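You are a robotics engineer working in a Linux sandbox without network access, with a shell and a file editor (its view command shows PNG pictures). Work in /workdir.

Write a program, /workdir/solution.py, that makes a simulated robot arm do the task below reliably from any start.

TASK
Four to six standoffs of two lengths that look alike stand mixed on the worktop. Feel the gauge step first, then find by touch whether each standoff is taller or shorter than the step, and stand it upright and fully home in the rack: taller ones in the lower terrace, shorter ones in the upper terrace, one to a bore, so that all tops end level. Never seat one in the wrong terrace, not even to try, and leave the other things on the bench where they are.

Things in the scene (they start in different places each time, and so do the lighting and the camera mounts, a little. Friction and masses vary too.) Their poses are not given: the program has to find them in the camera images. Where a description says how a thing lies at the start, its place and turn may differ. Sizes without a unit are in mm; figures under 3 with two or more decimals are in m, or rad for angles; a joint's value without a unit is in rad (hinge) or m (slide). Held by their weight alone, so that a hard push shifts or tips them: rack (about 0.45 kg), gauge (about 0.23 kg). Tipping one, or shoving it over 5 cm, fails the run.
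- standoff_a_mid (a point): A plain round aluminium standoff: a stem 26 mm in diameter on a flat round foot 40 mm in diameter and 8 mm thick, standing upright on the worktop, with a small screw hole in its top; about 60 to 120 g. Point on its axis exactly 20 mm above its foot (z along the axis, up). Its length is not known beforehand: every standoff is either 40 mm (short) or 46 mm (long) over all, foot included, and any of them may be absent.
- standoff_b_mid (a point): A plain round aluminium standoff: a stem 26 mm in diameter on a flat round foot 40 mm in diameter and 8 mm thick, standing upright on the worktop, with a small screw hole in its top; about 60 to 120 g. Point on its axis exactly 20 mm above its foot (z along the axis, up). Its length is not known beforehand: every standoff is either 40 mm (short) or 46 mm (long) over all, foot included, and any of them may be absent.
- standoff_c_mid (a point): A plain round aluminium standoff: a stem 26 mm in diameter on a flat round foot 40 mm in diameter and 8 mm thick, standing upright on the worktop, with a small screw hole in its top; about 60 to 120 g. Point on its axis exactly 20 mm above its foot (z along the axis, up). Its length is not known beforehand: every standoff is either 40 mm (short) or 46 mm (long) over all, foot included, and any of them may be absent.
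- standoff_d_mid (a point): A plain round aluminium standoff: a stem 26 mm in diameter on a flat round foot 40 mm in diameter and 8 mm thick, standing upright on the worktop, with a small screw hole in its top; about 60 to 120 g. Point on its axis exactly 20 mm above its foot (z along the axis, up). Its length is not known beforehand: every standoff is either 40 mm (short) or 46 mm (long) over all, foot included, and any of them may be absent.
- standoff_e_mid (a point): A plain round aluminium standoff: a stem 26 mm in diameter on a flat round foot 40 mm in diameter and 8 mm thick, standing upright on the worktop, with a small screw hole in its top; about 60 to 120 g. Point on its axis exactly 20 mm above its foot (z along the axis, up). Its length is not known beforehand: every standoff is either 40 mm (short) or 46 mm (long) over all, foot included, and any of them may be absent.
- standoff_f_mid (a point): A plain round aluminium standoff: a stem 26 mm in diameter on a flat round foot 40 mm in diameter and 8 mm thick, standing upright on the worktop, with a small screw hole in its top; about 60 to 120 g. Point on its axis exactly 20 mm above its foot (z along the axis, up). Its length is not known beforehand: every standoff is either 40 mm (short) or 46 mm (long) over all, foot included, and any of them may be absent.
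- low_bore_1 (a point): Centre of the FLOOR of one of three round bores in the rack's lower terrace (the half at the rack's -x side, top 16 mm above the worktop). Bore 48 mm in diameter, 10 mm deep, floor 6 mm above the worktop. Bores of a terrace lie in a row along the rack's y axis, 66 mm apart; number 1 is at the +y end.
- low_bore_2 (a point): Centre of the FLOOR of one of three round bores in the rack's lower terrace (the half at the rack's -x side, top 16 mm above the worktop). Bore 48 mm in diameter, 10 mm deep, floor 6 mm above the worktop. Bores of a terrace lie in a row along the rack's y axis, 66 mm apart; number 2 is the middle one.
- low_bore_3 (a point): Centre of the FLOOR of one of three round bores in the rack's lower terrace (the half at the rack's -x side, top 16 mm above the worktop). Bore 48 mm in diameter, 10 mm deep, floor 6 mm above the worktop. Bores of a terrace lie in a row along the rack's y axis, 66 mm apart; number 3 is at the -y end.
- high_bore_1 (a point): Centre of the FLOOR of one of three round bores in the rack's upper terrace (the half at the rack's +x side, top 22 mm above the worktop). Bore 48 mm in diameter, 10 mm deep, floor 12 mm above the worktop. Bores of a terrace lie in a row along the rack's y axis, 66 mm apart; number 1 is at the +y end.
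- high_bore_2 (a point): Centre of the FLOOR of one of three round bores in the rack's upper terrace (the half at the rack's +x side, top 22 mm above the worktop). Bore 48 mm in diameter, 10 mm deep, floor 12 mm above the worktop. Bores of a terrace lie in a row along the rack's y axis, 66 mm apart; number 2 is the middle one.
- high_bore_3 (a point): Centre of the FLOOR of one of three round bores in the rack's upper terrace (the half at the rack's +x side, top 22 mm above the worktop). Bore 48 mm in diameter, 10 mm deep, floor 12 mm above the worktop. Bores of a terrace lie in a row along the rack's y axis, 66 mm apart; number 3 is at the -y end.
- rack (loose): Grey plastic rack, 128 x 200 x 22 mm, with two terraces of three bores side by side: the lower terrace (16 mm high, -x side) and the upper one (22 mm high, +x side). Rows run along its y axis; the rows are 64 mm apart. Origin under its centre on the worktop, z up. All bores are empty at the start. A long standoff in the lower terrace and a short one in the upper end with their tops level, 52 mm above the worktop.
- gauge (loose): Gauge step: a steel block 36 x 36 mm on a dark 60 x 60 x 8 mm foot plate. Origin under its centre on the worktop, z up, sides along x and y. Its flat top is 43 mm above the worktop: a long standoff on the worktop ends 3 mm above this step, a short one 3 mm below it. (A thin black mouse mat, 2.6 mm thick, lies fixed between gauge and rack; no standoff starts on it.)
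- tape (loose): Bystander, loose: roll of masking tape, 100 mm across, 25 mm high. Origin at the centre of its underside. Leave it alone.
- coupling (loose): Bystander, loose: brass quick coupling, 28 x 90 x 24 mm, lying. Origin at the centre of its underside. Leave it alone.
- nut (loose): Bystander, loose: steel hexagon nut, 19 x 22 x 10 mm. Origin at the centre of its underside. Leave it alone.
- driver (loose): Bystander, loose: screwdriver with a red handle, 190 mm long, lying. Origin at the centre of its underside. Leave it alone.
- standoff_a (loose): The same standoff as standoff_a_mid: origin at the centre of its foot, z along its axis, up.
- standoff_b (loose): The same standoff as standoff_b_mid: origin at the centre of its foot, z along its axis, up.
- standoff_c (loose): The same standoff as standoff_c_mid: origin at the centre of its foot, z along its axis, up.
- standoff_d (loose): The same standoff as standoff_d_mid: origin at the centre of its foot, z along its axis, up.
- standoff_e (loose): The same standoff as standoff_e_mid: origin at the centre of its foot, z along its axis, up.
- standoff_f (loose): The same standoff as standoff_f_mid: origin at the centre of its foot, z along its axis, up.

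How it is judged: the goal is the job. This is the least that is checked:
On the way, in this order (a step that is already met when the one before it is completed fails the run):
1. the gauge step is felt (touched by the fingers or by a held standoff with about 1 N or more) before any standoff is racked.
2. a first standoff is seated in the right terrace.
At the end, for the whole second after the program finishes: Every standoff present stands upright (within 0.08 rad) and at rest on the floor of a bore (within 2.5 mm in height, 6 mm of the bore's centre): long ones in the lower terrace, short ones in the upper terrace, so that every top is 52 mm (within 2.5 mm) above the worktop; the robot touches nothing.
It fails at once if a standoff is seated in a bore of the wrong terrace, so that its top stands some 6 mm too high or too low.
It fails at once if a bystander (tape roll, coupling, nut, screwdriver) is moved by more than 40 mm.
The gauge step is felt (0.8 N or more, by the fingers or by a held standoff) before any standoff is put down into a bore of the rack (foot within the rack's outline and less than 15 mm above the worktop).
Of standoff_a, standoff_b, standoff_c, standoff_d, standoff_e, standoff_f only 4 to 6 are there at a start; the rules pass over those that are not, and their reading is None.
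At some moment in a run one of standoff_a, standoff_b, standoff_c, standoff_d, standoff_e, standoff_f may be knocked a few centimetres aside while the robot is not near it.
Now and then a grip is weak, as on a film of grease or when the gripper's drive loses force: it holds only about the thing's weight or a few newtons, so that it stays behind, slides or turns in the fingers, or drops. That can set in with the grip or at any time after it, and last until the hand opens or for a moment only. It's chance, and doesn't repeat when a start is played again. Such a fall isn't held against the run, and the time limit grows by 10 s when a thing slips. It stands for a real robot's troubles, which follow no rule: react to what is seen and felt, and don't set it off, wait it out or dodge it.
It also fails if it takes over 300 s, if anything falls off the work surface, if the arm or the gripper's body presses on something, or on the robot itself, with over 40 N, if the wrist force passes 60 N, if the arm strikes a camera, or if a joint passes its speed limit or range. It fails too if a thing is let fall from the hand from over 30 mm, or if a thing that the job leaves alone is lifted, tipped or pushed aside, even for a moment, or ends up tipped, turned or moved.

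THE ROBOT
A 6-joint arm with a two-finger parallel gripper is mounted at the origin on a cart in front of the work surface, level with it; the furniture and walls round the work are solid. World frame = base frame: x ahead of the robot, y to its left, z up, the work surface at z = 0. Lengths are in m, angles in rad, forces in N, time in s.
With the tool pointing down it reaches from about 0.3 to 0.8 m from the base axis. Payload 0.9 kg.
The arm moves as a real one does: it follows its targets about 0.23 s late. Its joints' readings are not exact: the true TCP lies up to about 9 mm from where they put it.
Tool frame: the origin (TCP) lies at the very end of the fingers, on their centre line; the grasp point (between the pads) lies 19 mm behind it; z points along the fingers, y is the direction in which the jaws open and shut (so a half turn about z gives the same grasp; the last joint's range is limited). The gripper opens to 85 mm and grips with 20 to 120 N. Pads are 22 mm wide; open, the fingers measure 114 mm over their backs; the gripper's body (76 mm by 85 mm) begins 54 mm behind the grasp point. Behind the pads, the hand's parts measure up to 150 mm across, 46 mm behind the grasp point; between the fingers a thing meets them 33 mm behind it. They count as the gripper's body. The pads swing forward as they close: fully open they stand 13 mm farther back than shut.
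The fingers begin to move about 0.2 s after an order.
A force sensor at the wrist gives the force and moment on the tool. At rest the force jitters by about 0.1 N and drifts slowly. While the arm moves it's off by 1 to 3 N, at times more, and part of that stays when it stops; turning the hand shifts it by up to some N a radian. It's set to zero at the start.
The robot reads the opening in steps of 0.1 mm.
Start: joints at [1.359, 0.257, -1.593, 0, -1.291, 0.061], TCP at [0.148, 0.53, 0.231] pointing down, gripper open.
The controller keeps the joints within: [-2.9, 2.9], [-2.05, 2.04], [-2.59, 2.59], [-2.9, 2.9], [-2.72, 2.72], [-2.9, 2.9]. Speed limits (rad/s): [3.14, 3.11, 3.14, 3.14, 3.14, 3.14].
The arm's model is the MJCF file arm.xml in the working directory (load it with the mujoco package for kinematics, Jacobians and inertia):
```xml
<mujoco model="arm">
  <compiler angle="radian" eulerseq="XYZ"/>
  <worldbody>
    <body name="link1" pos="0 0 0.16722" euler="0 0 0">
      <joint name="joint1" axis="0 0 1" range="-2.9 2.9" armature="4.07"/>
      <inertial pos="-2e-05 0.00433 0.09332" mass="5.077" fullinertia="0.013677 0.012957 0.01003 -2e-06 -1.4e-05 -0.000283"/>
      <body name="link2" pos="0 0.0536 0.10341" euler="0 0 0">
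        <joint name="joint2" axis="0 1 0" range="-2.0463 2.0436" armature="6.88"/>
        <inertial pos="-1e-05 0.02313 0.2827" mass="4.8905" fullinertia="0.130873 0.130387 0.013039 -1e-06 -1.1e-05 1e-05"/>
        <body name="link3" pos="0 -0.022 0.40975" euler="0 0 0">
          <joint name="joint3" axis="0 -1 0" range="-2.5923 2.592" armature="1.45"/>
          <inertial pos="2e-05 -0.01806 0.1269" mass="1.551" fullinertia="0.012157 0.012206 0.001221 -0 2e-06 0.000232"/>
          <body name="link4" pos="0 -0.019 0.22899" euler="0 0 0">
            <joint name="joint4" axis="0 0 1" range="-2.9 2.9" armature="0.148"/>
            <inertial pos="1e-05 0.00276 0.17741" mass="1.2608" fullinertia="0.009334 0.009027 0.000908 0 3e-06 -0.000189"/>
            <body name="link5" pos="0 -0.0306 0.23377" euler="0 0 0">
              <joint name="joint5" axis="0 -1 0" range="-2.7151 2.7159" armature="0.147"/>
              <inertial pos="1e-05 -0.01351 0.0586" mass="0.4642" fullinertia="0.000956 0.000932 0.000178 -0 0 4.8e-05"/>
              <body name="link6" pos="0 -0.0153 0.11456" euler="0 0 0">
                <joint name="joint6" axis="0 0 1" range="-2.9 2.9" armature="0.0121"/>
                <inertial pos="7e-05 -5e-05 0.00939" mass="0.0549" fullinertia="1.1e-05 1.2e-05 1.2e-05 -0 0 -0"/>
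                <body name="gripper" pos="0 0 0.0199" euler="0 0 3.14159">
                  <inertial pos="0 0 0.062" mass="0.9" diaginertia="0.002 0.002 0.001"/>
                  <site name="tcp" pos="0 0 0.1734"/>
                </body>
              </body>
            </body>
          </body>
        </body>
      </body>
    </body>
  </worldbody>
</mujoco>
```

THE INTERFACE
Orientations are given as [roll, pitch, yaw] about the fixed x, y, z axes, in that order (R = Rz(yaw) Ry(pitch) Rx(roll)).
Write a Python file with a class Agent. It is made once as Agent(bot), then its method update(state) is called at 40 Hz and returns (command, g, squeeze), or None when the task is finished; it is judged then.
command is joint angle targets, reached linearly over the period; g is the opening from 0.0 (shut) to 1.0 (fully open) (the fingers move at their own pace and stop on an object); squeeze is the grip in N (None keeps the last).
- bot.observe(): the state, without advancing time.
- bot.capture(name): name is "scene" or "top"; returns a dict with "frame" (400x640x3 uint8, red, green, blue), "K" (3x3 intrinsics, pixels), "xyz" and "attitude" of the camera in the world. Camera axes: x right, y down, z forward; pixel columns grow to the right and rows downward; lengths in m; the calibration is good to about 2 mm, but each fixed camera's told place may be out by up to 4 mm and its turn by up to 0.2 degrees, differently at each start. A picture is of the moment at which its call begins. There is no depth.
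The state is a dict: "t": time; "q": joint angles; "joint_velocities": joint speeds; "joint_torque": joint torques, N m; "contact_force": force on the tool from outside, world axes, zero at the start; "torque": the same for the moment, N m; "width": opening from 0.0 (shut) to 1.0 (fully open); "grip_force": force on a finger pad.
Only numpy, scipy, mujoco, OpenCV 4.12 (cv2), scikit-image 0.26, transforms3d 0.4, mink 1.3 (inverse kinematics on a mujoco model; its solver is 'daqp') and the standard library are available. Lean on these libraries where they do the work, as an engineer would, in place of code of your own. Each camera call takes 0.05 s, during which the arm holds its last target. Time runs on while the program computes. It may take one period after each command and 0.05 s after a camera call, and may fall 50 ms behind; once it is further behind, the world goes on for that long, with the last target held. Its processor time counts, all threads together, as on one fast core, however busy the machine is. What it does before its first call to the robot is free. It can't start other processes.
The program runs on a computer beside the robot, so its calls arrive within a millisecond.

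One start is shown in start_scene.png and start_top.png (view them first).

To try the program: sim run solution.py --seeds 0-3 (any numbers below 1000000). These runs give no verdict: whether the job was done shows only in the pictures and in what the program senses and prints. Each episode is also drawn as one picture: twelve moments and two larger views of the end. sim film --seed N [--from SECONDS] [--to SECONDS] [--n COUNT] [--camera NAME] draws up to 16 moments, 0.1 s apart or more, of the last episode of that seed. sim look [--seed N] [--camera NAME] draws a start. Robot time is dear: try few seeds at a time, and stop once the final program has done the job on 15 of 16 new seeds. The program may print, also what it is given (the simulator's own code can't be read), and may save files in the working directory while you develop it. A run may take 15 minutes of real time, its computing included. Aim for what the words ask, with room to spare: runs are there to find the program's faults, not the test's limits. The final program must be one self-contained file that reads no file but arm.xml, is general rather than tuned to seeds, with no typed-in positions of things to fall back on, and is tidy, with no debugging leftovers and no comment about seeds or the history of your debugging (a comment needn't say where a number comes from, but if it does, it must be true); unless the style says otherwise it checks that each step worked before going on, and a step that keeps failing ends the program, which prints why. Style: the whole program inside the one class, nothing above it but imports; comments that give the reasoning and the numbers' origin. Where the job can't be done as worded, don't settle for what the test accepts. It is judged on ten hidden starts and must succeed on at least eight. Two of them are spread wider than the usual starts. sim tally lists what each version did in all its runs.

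View /workdir/start_scene.png

View /workdir/start_top.png

```bash
cd /workdir; ls -la; cat arm.xml; sim --help; nproc; python3 -c "import sys; print(sys.version)"
```

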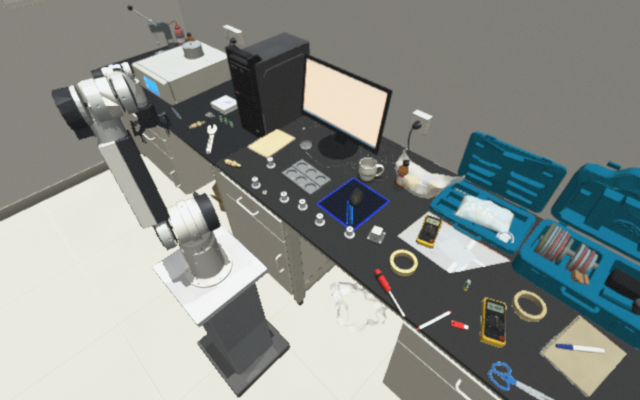

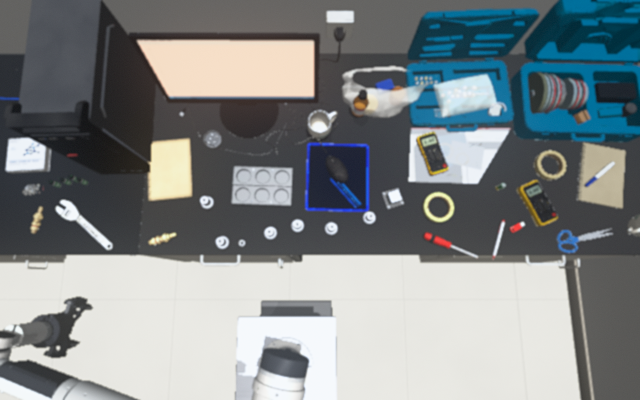

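```text
total 668
drwxr-xr-x  3 agent agent   4096 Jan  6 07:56 .
drwxr-xr-x 23 root  root    4096 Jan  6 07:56 ..
-rw-r--r--  1 agent agent   2078 Jan  1  1970 arm.xml
drwxr-xr-x  2 agent agent   4096 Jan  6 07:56 pics
-rw-r--r--  1 agent agent 359265 Jan  1  1970 start_scene.png
-rw-r--r--  1 agent agent 303932 Jan  1  1970 start_top.png
<mujoco model="arm">
  <compiler angle="radian" eulerseq="XYZ"/>
  <worldbody>
    <body name="link1" pos="0 0 0.16722" euler="0 0 0">
      <joint name="joint1" axis="0 0 1" range="-2.9 2.9" armature="4.07"/>
      <inertial pos="-2e-05 0.00433 0.09332" mass="5.077" fullinertia="0.013677 0.012957 0.01003 -2e-06 -1.4e-05 -0.000283"/>
      <body name="link2" pos="0 0.0536 0.10341" euler="0 0 0">
        <joint name="joint2" axis="0 1 0" range="-2.0463 2.0436" armature="6.88"/>
        <inertial pos="-1e-05 0.02313 0.2827" mass="4.8905" fullinertia="0.130873 0.130387 0.013039 -1e-06 -1.1e-05 1e-05"/>
        <body name="link3" pos="0 -0.022 0.40975" euler="0 0 0">
          <joint name="joint3" axis="0 -1 0" range="-2.5923 2.592" armature="1.45"/>
          <inertial pos="2e-05 -0.01806 0.1269" mass="1.551" fullinertia="0.012157 0.012206 0.001221 -0 2e-06 0.000232"/>
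          <body name="link4" pos="0 -0.019 0.22899" euler="0 0 0">
            <joint name="joint4" axis="0 0 1" range="-2.9 2.9" armature="0.148"/>
            <inertial pos="1e-05 0.00276 0.17741" mass="1.2608" fullinertia="0.009334 0.009027 0.000908 0 3e-06 -0.000189"/>
            <body name="link5" pos="0 -0.0306 0.23377" euler="0 0 0">
              <joint name="joint5" axis="0 -1 0" range="-2.7151 2.7159" armature="0.147"/>
              <inertial pos="1e-05 -0.01351 0.0586" mass="0.4642" fullinertia="0.000956 0.000932 0.000178 -0 0 4.8e-05"/>
              <body name="link6" pos="0 -0.0153 0.11456" euler="0 0 0">
                <joint name="joint6" axis="0 0 1" range="-2.9 2.9" armature="0.0121"/>
                <inertial pos="7e-05 -5e-05 0.00939" mass="0.0549" fullinertia="1.1e-05 1.2e-05 1.2e-05 -0 0 -0"/>
                <body name="gripper" pos="0 0 0.0199" euler="0 0 3.14159">
                  <inertial pos="0 0 0.062" mass="0.9" diaginertia="0.002 0.002 0.001"/>
                  <site name="tcp" pos="0 0 0.1734"/>
                </body>
              </body>
            </body>
          </body>
        </body>
      </body>
    </body>
  </worldbody>
</mujoco>usage: sim [-h] {run,look,film,tally} ...

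positional arguments:
  {run,look,film,tally}

options:
  -h, --help            show this help message and exit
4
3.13.15 (main, Aug  5 2026, 12:25:43) [GCC 15.3.0]
```

```bash
cd /workdir; for c in run look film tally; do sim $c --help; done; ls pics; sim tally
python3 -c "
import cv2
a=cv2.imread('start_top.png');print(a.shape)
cv2.imwrite('/tmp/a.png',cv2.resize(a[120:270,140:470],None,fx=4,fy=4,interpolation=cv2.INTER_CUBIC))
a=cv2.imread('start_scene.png')
cv2.imwrite('/tmp/b.png',cv2.resize(a[130:290,210:440],None,fx=5,fy=5,interpolation=cv2.INTER_CUBIC))
"
```

View /tmp/a.png

View /tmp/b.png

```text
usage: sim run [-h] [--seeds SEEDS] [--film] program

positional arguments:
  program

options:
  -h, --help     show this help message and exit
  --seeds SEEDS
  --film
usage: sim look [-h] [--seed SEED] [--camera CAMERA]

options:
  -h, --help       show this help message and exit
  --seed SEED
  --camera CAMERA
usage: sim film [-h] [--seed SEED] [--from START] [--to STOP] [--n N]
                [--camera CAMERA]

options:
  -h, --help       show this help message and exit
  --seed SEED
  --from START
  --to STOP
  --n N
  --camera CAMERA
usage: sim tally [-h] [program]

positional arguments:
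  program

options:
  -h, --help  show this help message and exit
no runs yet
(400, 640, 3)
```

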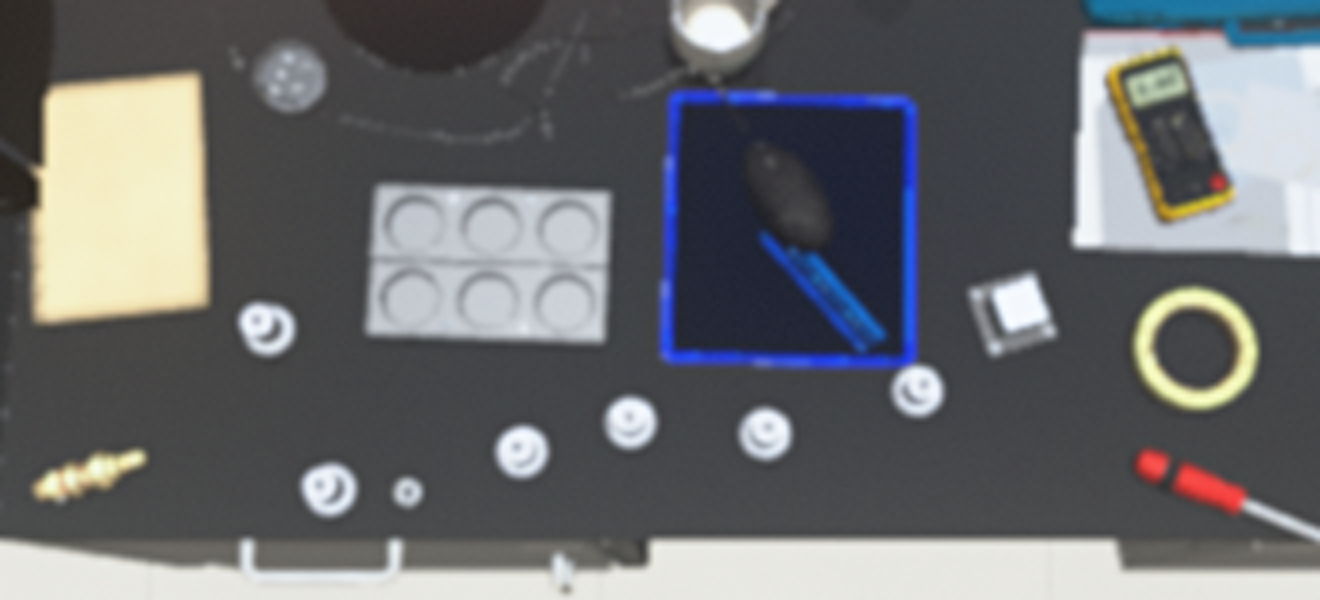

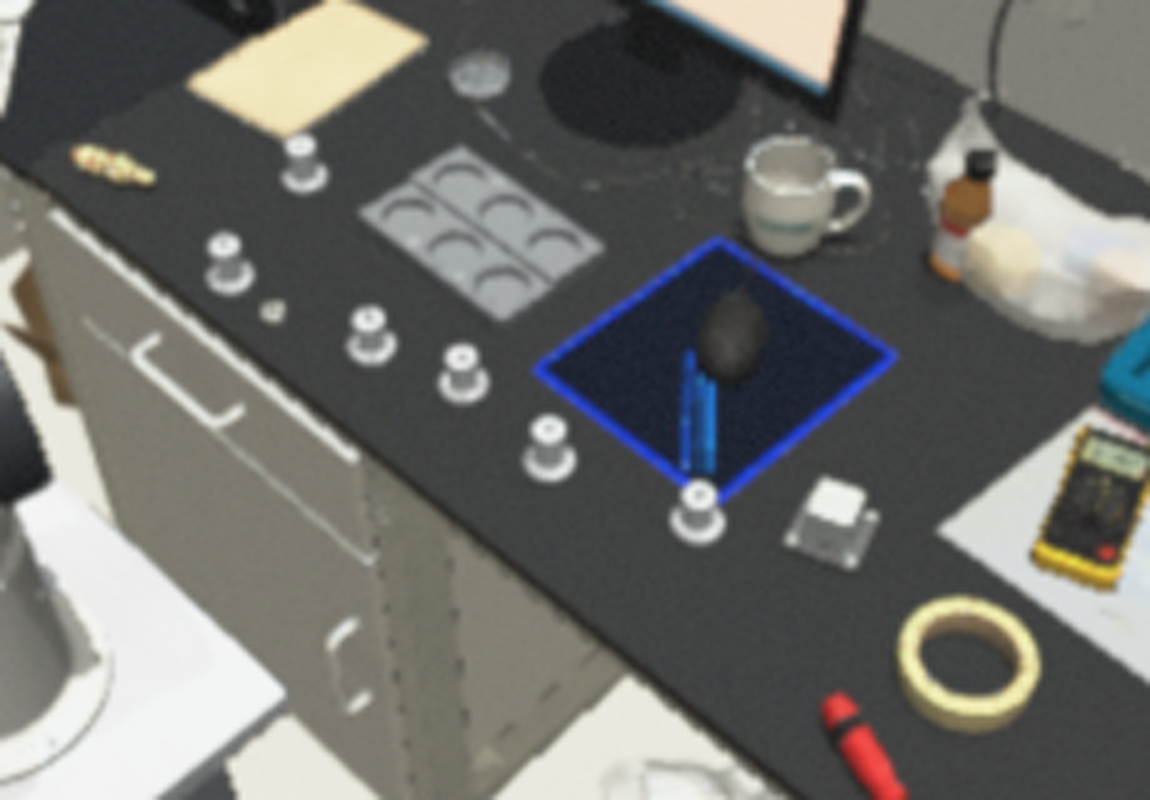

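```bash
cd /workdir; mkdir -p dev data; cat > dev/cap.py <<'E'
import numpy as np, pickle, time, os
class Agent:
    def __init__(s,bot): s.bot=bot
    def update(s,st):
        d={n:[s.bot.capture(n) for _ in range(4)] for n in ('top','scene')}
        d['st']=st
        k=len(os.listdir('data'))
        pickle.dump(d,open('data/cap_%d.pkl'%time.time_ns(),'wb'))
        print(st); 
        for n in ('top','scene'): print({k:v for k,v in d[n][0].items() if k!='frame'})
        return None
E
time sim run dev/cap.py --seeds 0-3; ls data pics
```

```text
seed 0: ran (1.7 s)
  peaks (forces smoothed over 0.04 s; joint_speed as a share of its limit): {'wrist_N': 0.07, 'joint_speed': 0.0}
  printed:
    {'t': 0.0, 'q': array([ 1.35859829e+00,  2.57656134e-01, -1.59394852e+00,  6.84941801e-05,
           -1.29109654e+00,  6.05953525e-02]), 'joint_velocities': array([ 0.00127009, -0.00077998, -0.00264971, -0.00099261, -0.00200397,
           -0.00015599]), 'joint_torque': array([ 7.57706831e-03, -2.63588704e+01,  1.66767866e+01, -5.76023256e-01,
           -2.51475111e-02,  4.56417126e-03]), 'contact_force': array([0., 0., 0.]), 'torque': array([-3.10852018e-05, -4.37378720e-04,  2.64574936e-04]), 'grip_force': 0.0, 'width': 1.0000819672131147}
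    {'K': array([[400.49570345,   0.        , 315.17056052],
           [  0.        , 400.49570345, 200.8504233 ],
           [  0.        ,   0.        ,   1.        ]]), 'xyz': array([ 0.25625969, -0.06259845,  1.33302033]), 'attitude': array([-2.93672113e+00, -1.15877028e-03, -1.57393913e+00])}
    {'K': array([[348.34860586,   0.        , 322.11165676],
           [  0.        , 348.34860586, 195.118972  ],
           [  0.        ,   0.        ,   1.        ]]), 'xyz': array([-0.20152811, -0.83824074,  1.09193234]), 'attitude': array([-2.36925284,  0.02282052, -0.77675826])}
seed 1: ran (1.7 s)
  peaks (forces smoothed over 0.04 s; joint_speed as a share of its limit): {'wrist_N': 0.07, 'joint_speed': 0.0}
  printed:
    {'t': 0.0, 'q': array([ 1.35860037e+00,  2.57658042e-01, -1.59395142e+00,  6.64220589e-05,
           -1.29109595e+00,  6.06008587e-02]), 'joint_velocities': array([-5.39983988e-04,  4.95996967e-04, -2.26365561e-03, -1.21636931e-05,
            3.03289034e-03,  2.12790605e-03]), 'joint_torque': array([ 1.00278967e-02, -2.63736906e+01,  1.66823802e+01, -5.74344858e-01,
           -1.26586351e-02,  1.05680305e-02]), 'contact_force': array([0., 0., 0.]), 'torque': array([0.00506947, 0.00337945, 0.00191023]), 'grip_force': 0.0, 'width': 1.0000819672131147}
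    {'K': array([[400.49570345,   0.        , 315.17056052],
           [  0.        , 400.49570345, 200.8504233 ],
           [  0.        ,   0.        ,   1.        ]]), 'xyz': array([ 0.25850948, -0.07404401,  1.33012457]), 'attitude': array([-2.96128152, -0.00462493, -1.58988523])}
    {'K': array([[348.34860586,   0.        , 322.11165676],
           [  0.        , 348.34860586, 195.118972  ],
           [  0.        ,   0.        ,   1.        ]]), 'xyz': array([-0.18622223, -0.8204401 ,  1.09651691]), 'attitude': array([-2.36197172,  0.00253915, -0.76616605])}
seed 2: ran (1.7 s)
  peaks (forces smoothed over 0.04 s; joint_speed as a share of its limit): {'wrist_N': 0.07, 'joint_speed': 0.0}
  printed:
    {'t': 0.0, 'q': array([ 1.35860317e+00,  2.57658113e-01, -1.59395008e+00,  6.83000544e-05,
           -1.29109822e+00,  6.06025288e-02]), 'joint_velocities': array([-0.0008664 , -0.00113824,  0.00163604,  0.00104118,  0.00176459,
           -0.00208065]), 'joint_torque': array([ 7.61766884e-03, -2.63836528e+01,  1.66763449e+01, -5.76248560e-01,
           -2.41220068e-02, -8.09758599e-03]), 'contact_force': array([0., 0., 0.]), 'torque': array([-7.78220865e-05,  7.36482955e-04,  5.55376974e-04]), 'grip_force': 0.0, 'width': 1.0000819672131147}
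    {'K': array([[400.49570345,   0.        , 315.17056052],
           [  0.        , 400.49570345, 200.8504233 ],
           [  0.        ,   0.        ,   1.        ]]), 'xyz': array([ 0.24302812, -0.08061211,  1.35675904]), 'attitude': array([-2.94291698,  0.00806171, -1.59939731])}
    {'K': array([[348.34860586,   0.        , 322.11165676],
           [  0.        , 348.34860586, 195.118972  ],
           [  0.        ,   0.        ,   1.        ]]), 'xyz': array([-0.20555217, -0.84015217,  1.10250744]), 'attitude': array([-2.37012071, -0.00306651, -0.75911823])}
seed 3: ran (1.7 s)
  peaks (forces smoothed over 0.04 s; joint_speed as a share of its limit): {'wrist_N': 0.07, 'joint_speed': 0.0}
  printed:
    {'t': 0.0, 'q': array([ 1.35860115e+00,  2.57657739e-01, -1.59395216e+00,  6.80634819e-05,
           -1.29109315e+00,  6.05997619e-02]), 'joint_velocities': array([-0.00129746,  0.0013424 ,  0.00025798,  0.00156222, -0.00033853,
           -0.00146597]), 'joint_torque': array([-1.84153134e-03, -2.64003904e+01,  1.66737988e+01, -5.63569093e-01,
           -1.87888256e-02, -1.57728012e-03]), 'contact_force': array([0., 0., 0.]), 'torque': array([-0.00399091,  0.00062509,  0.00304237]), 'grip_force': 0.0, 'width': 1.0000819672131147}
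    {'K': array([[400.49570345,   0.        , 315.17056052],
           [  0.        , 400.49570345, 200.8504233 ],
           [  0.        ,   0.        ,   1.        ]]), 'xyz': array([ 0.25851115, -0.08116274,  1.35209787]), 'attitude': array([-2.95439582,  0.00626854, -1.58316444])}
    {'K': array([[348.34860586,   0.        , 322.11165676],
           [  0.        , 348.34860586, 195.118972  ],
           [  0.        ,   0.        ,   1.        ]]), 'xyz': array([-0.19664996, -0.82892772,  1.10662667]), 'attitude': array([-2.36443828, -0.01924056, -0.72820104])}
4 run
data:
cap_1799222264299814172.pkl
cap_1799222264521100812.pkl
cap_1799222264955135194.pkl
cap_1799222265315209294.pkl

pics:

real	0m16.326s
user	0m0.032s
sys	0m0.016s
```

```bash
cd /workdir; sim run dev/cap.py --seeds 4-19 | grep -c ran; ls pics; cat > dev/common.py <<'E'
import numpy as np, pickle, glob, cv2
from transforms3d.euler import euler2mat
def load(): return [pickle.load(open(f,'rb')) for f in sorted(glob.glob('/workdir/data/cap_*.pkl'))]
def proj(c,P):
    R=euler2mat(*c['attitude']); p=(np.asarray(P)-c['xyz'])@R
    return p[...,:2]/p[...,2:]*c['K'][0,0]+c['K'][:2,2]
def ortho(cs,z,x=(0.28,0.80),y=(-0.55,0.55),res=0.001):
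    im=np.mean([c['frame'] for c in cs],0).astype(np.float32)
    X,Y=np.meshgrid(np.arange(x[1],x[0],-res),np.arange(y[1],y[0],-res),indexing='ij')
    uv=proj(cs[0],np.stack([X,Y,X*0+z],-1)).astype(np.float32)
    return cv2.remap(im,uv[...,0],uv[...,1],cv2.INTER_CUBIC).clip(0,255).astype(np.uint8)[...,::-1]
E
python3 -c "
import sys; sys.path.insert(0,'dev')
from common import *
D=load()
for k in range(2):
  ims=[ortho(d['top'],0.0,res=0.0016) for d in D[k*10:k*10+10]]
  cv2.imwrite('/tmp/o%d.png'%k,np.vstack([np.hstack(ims[i:i+2]) for i in range(0,10,2)]))
"
```

View /tmp/o0.png

View /tmp/o1.png

```text
16
```

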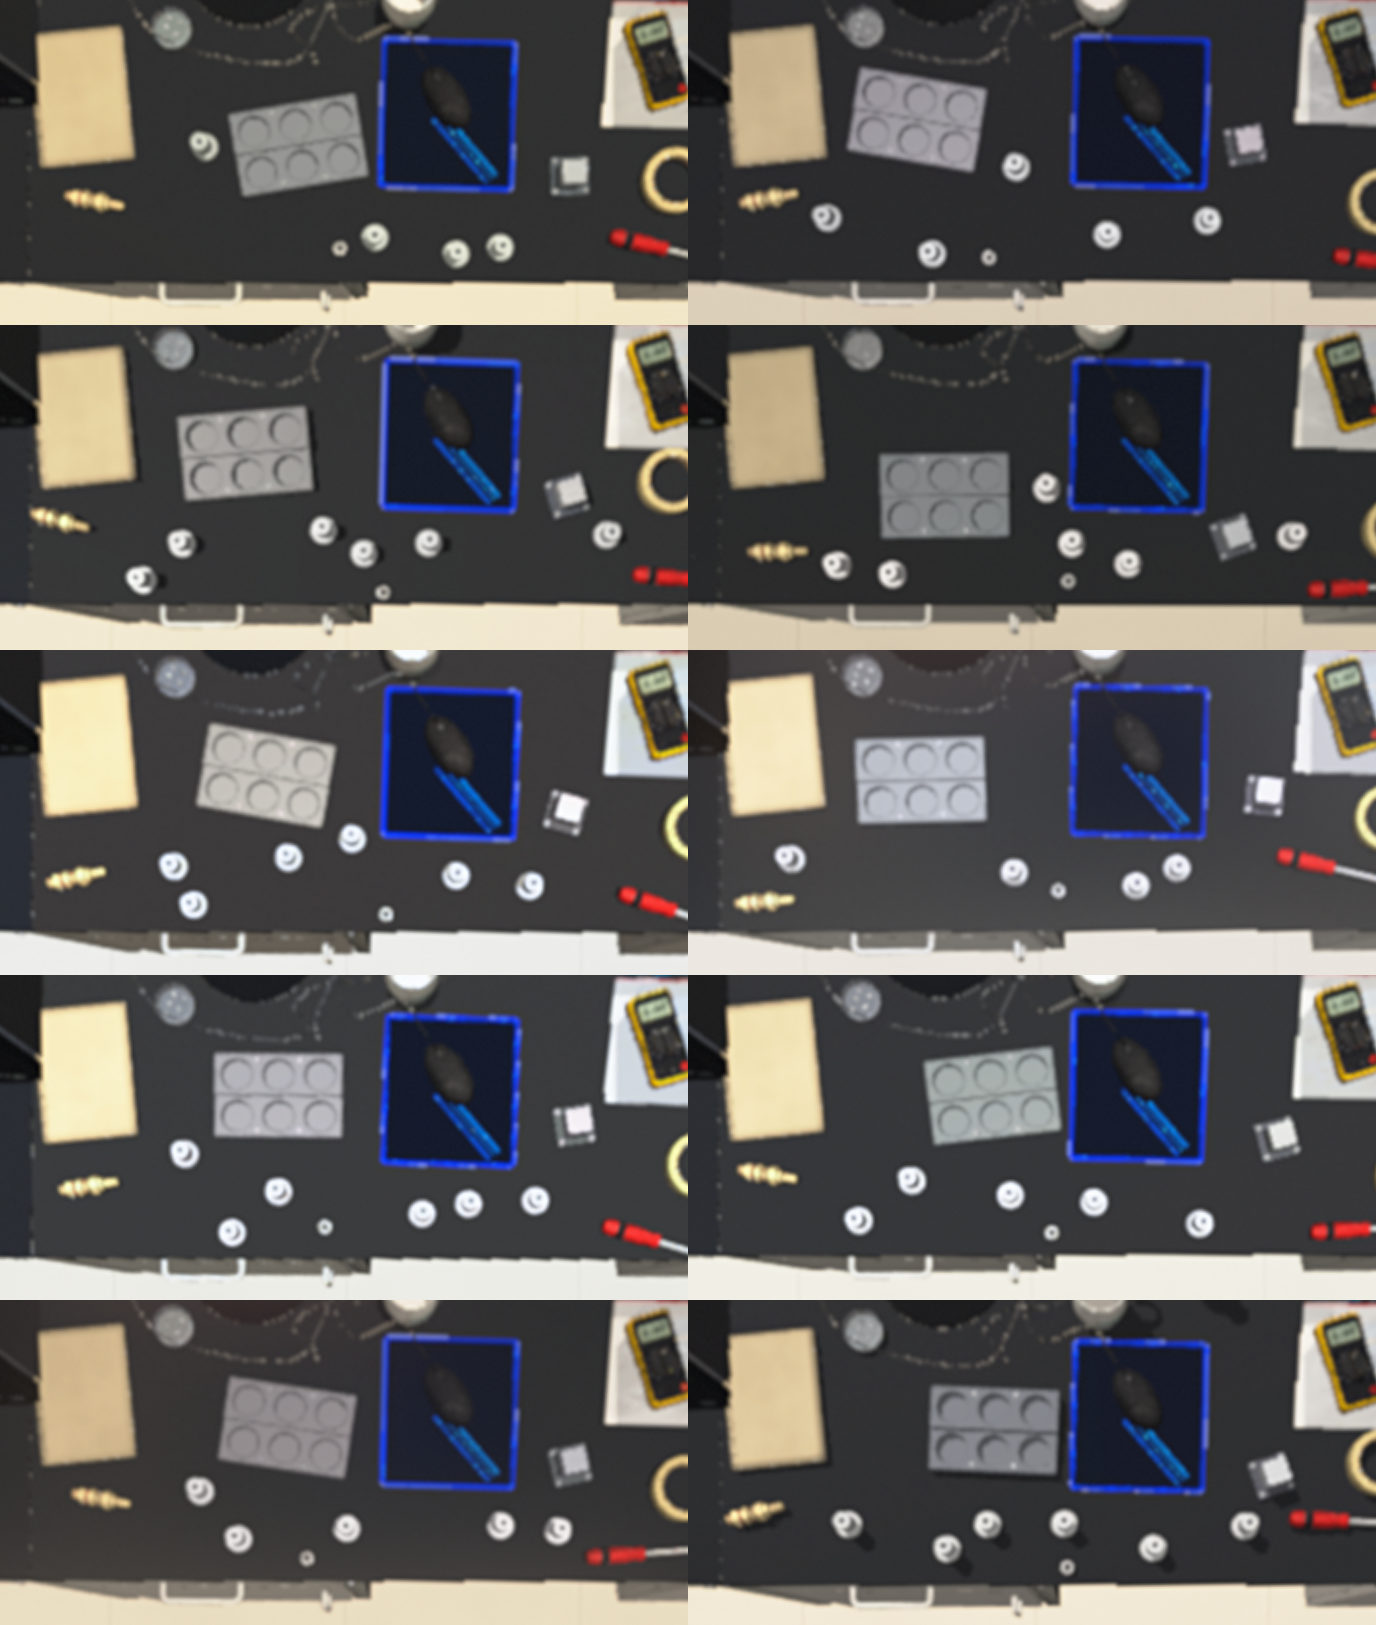

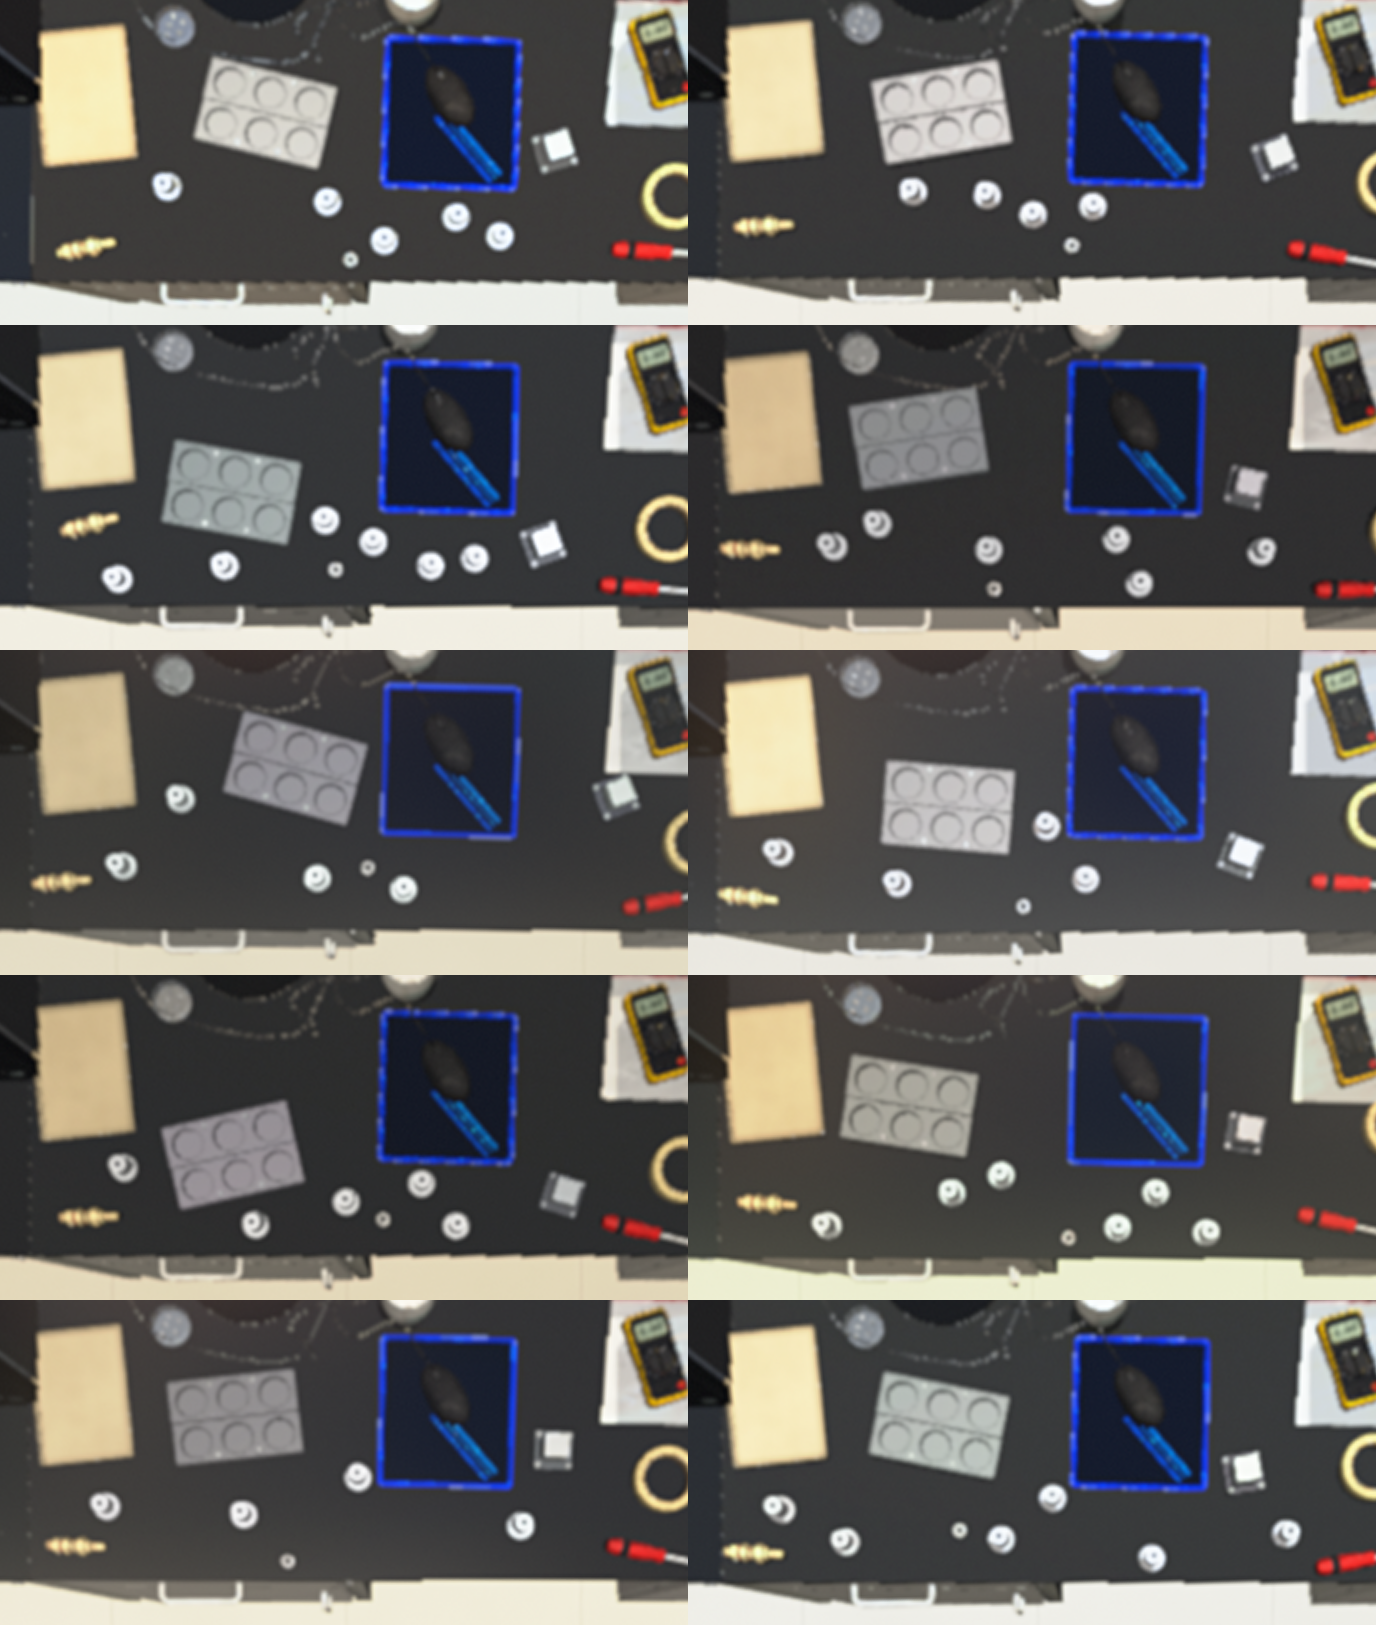

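```bash
cd /workdir; python3 -c "
import sys; sys.path.insert(0,'dev')
from common import *
D=load()
rows=[]
for i in (0,4,9,13,14):
  d=D[i]
  a=np.mean([c['frame'] for c in d['top']],0).astype(np.uint8)[160:255,190:440,::-1]
  b=np.mean([c['frame'] for c in d['scene']],0).astype(np.uint8)[155:250,240:410,::-1]
  rows.append(cv2.resize(np.hstack([a,b]),None,fx=4,fy=4,interpolation=cv2.INTER_NEAREST))
  print(np.std([c['frame'].astype(float) for c in d['top']],0,ddof=1)[160:255,190:440].mean())
cv2.imwrite('/tmp/a.png',np.vstack(rows))
np.set_printoptions(linewidth=200)
print(D[0]['top'][0]['frame'][205:232,312:336,1])
"
```

View /tmp/a.png

```text
0.824244367694966
0.7773320145175431
0.8633037266862839
0.8747536922547412
0.7782351240908296
[[47 50 50 49 48 47 48 48 47 47 47 49 47 48 48 49 48 47 50 49 50 49 48 47]
 [49 48 49 48 49 48 47 48 49 48 47 50 50 49 49 49 48 51 48 49 49 49 48 48]
 [49 49 50 48 51 49 48 52 49 50 49 50 47 49 49 49 50 46 49 49 47 48 49 47]
 [50 49 48 49 49 50 49 49 51 50 48 50 47 49 49 49 48 49 49 48 50 49 49 49]
 [47 48 50 50 50 49 49 50 50 48 48 49 48 49 50 49 50 49 49 50 49 49 49 49]
 [48 47 46 50 50 48 49 49 48 50 48 49 50 48 48 48 49 49 48 48 49 49 49 47]
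 [49 50 50 50 50 49 49 49 48 49 48 48 51 48 49 51 49 49 49 51 49 47 50 47]
 [48 49 47 50 49 49 50 49 50 49 48 50 49 49 48 50 48 50 50 50 47 50 50 48]
 [48 50 49 51 49 49 47 48 48 50 49 49 49 48 48 49 47 51 47 50 49 49 49 49]
 [48 50 49 49 49 51 48 49 49 48 49 48 49 49 49 48 48 49 49 46 49 48 49 49]
 [49 49 49 50 49 49 49 48 49 48 49 49 48 49 50 48 49 49 50 49 49 48 49 49]
 [49 48 49 50 49 50 50 48 48 48 47 48 49 49 49 48 50 49 49 48 48 50 49 50]
 [50 49 50 49 48 50 50 49 49 50 49 50 48 49 49 48 51 49 50 50 49 50 48 50]
 [49 49 50 51 47 49 49 49 50 49 49 50 50 50 49 49 49 48 48 49 49 49 49 48]
 [47 49 49 47 50 51 50 49 49 49 49 49 48 49 49 48 49 49 50 49 50 49 49 49]
 [46 48 48 51 49 48 49 50 49 49 48 49 50 49 51 49 48 50 50 49 48 50 49 49]
 [52 48 49 49 50 49 49 51 48 49 50 47 48 49 48 49 50 49 48 48 49 49 49 50]
 [66 47 47 50 46 50 49 50 48 48 48 49 49 49 49 48 49 49 49 50 49 49 49 48]
 [80 49 47 48 49 47 48 47 49 49 49 50 48 50 49 49 48 48 49 50 50 49 47 50]
 [91 50 48 46 49 51 50 49 50 48 50 51 49 49 49 48 49 47 49 49 49 48 50 48]
 [92 49 45 49 49 49 48 50 48 50 50 49 48 49 49 50 48 49 47 48 50 50 50 50]
 [82 49 46 48 49 51 50 49 48 49 50 49 49 50 51 51 48 49 48 49 49 50 49 49]
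 [67 47 49 49 48 48 48 48 47 48 49 49 50 51 48 49 47 49 51 49 49 48 49 48]
 [57 46 48 47 48 46 50 49 47 50 47 48 49 49 49 50 49 50 50 49 47 50 50 46]
 [47 47 50 50 48 50 49 48 50 47 49 50 50 49 50 48 49 48 49 49 48 49 49 48]
 [47 47 50 50 50 47 49 48 49 49 48 50 49 49 49 47 50 48 49 49 47 50 49 48]
 [49 50 51 48 49 48 48 46 48 48 50 48 49 49 50 49 48 49 49 50 49 49 47 48]]
```

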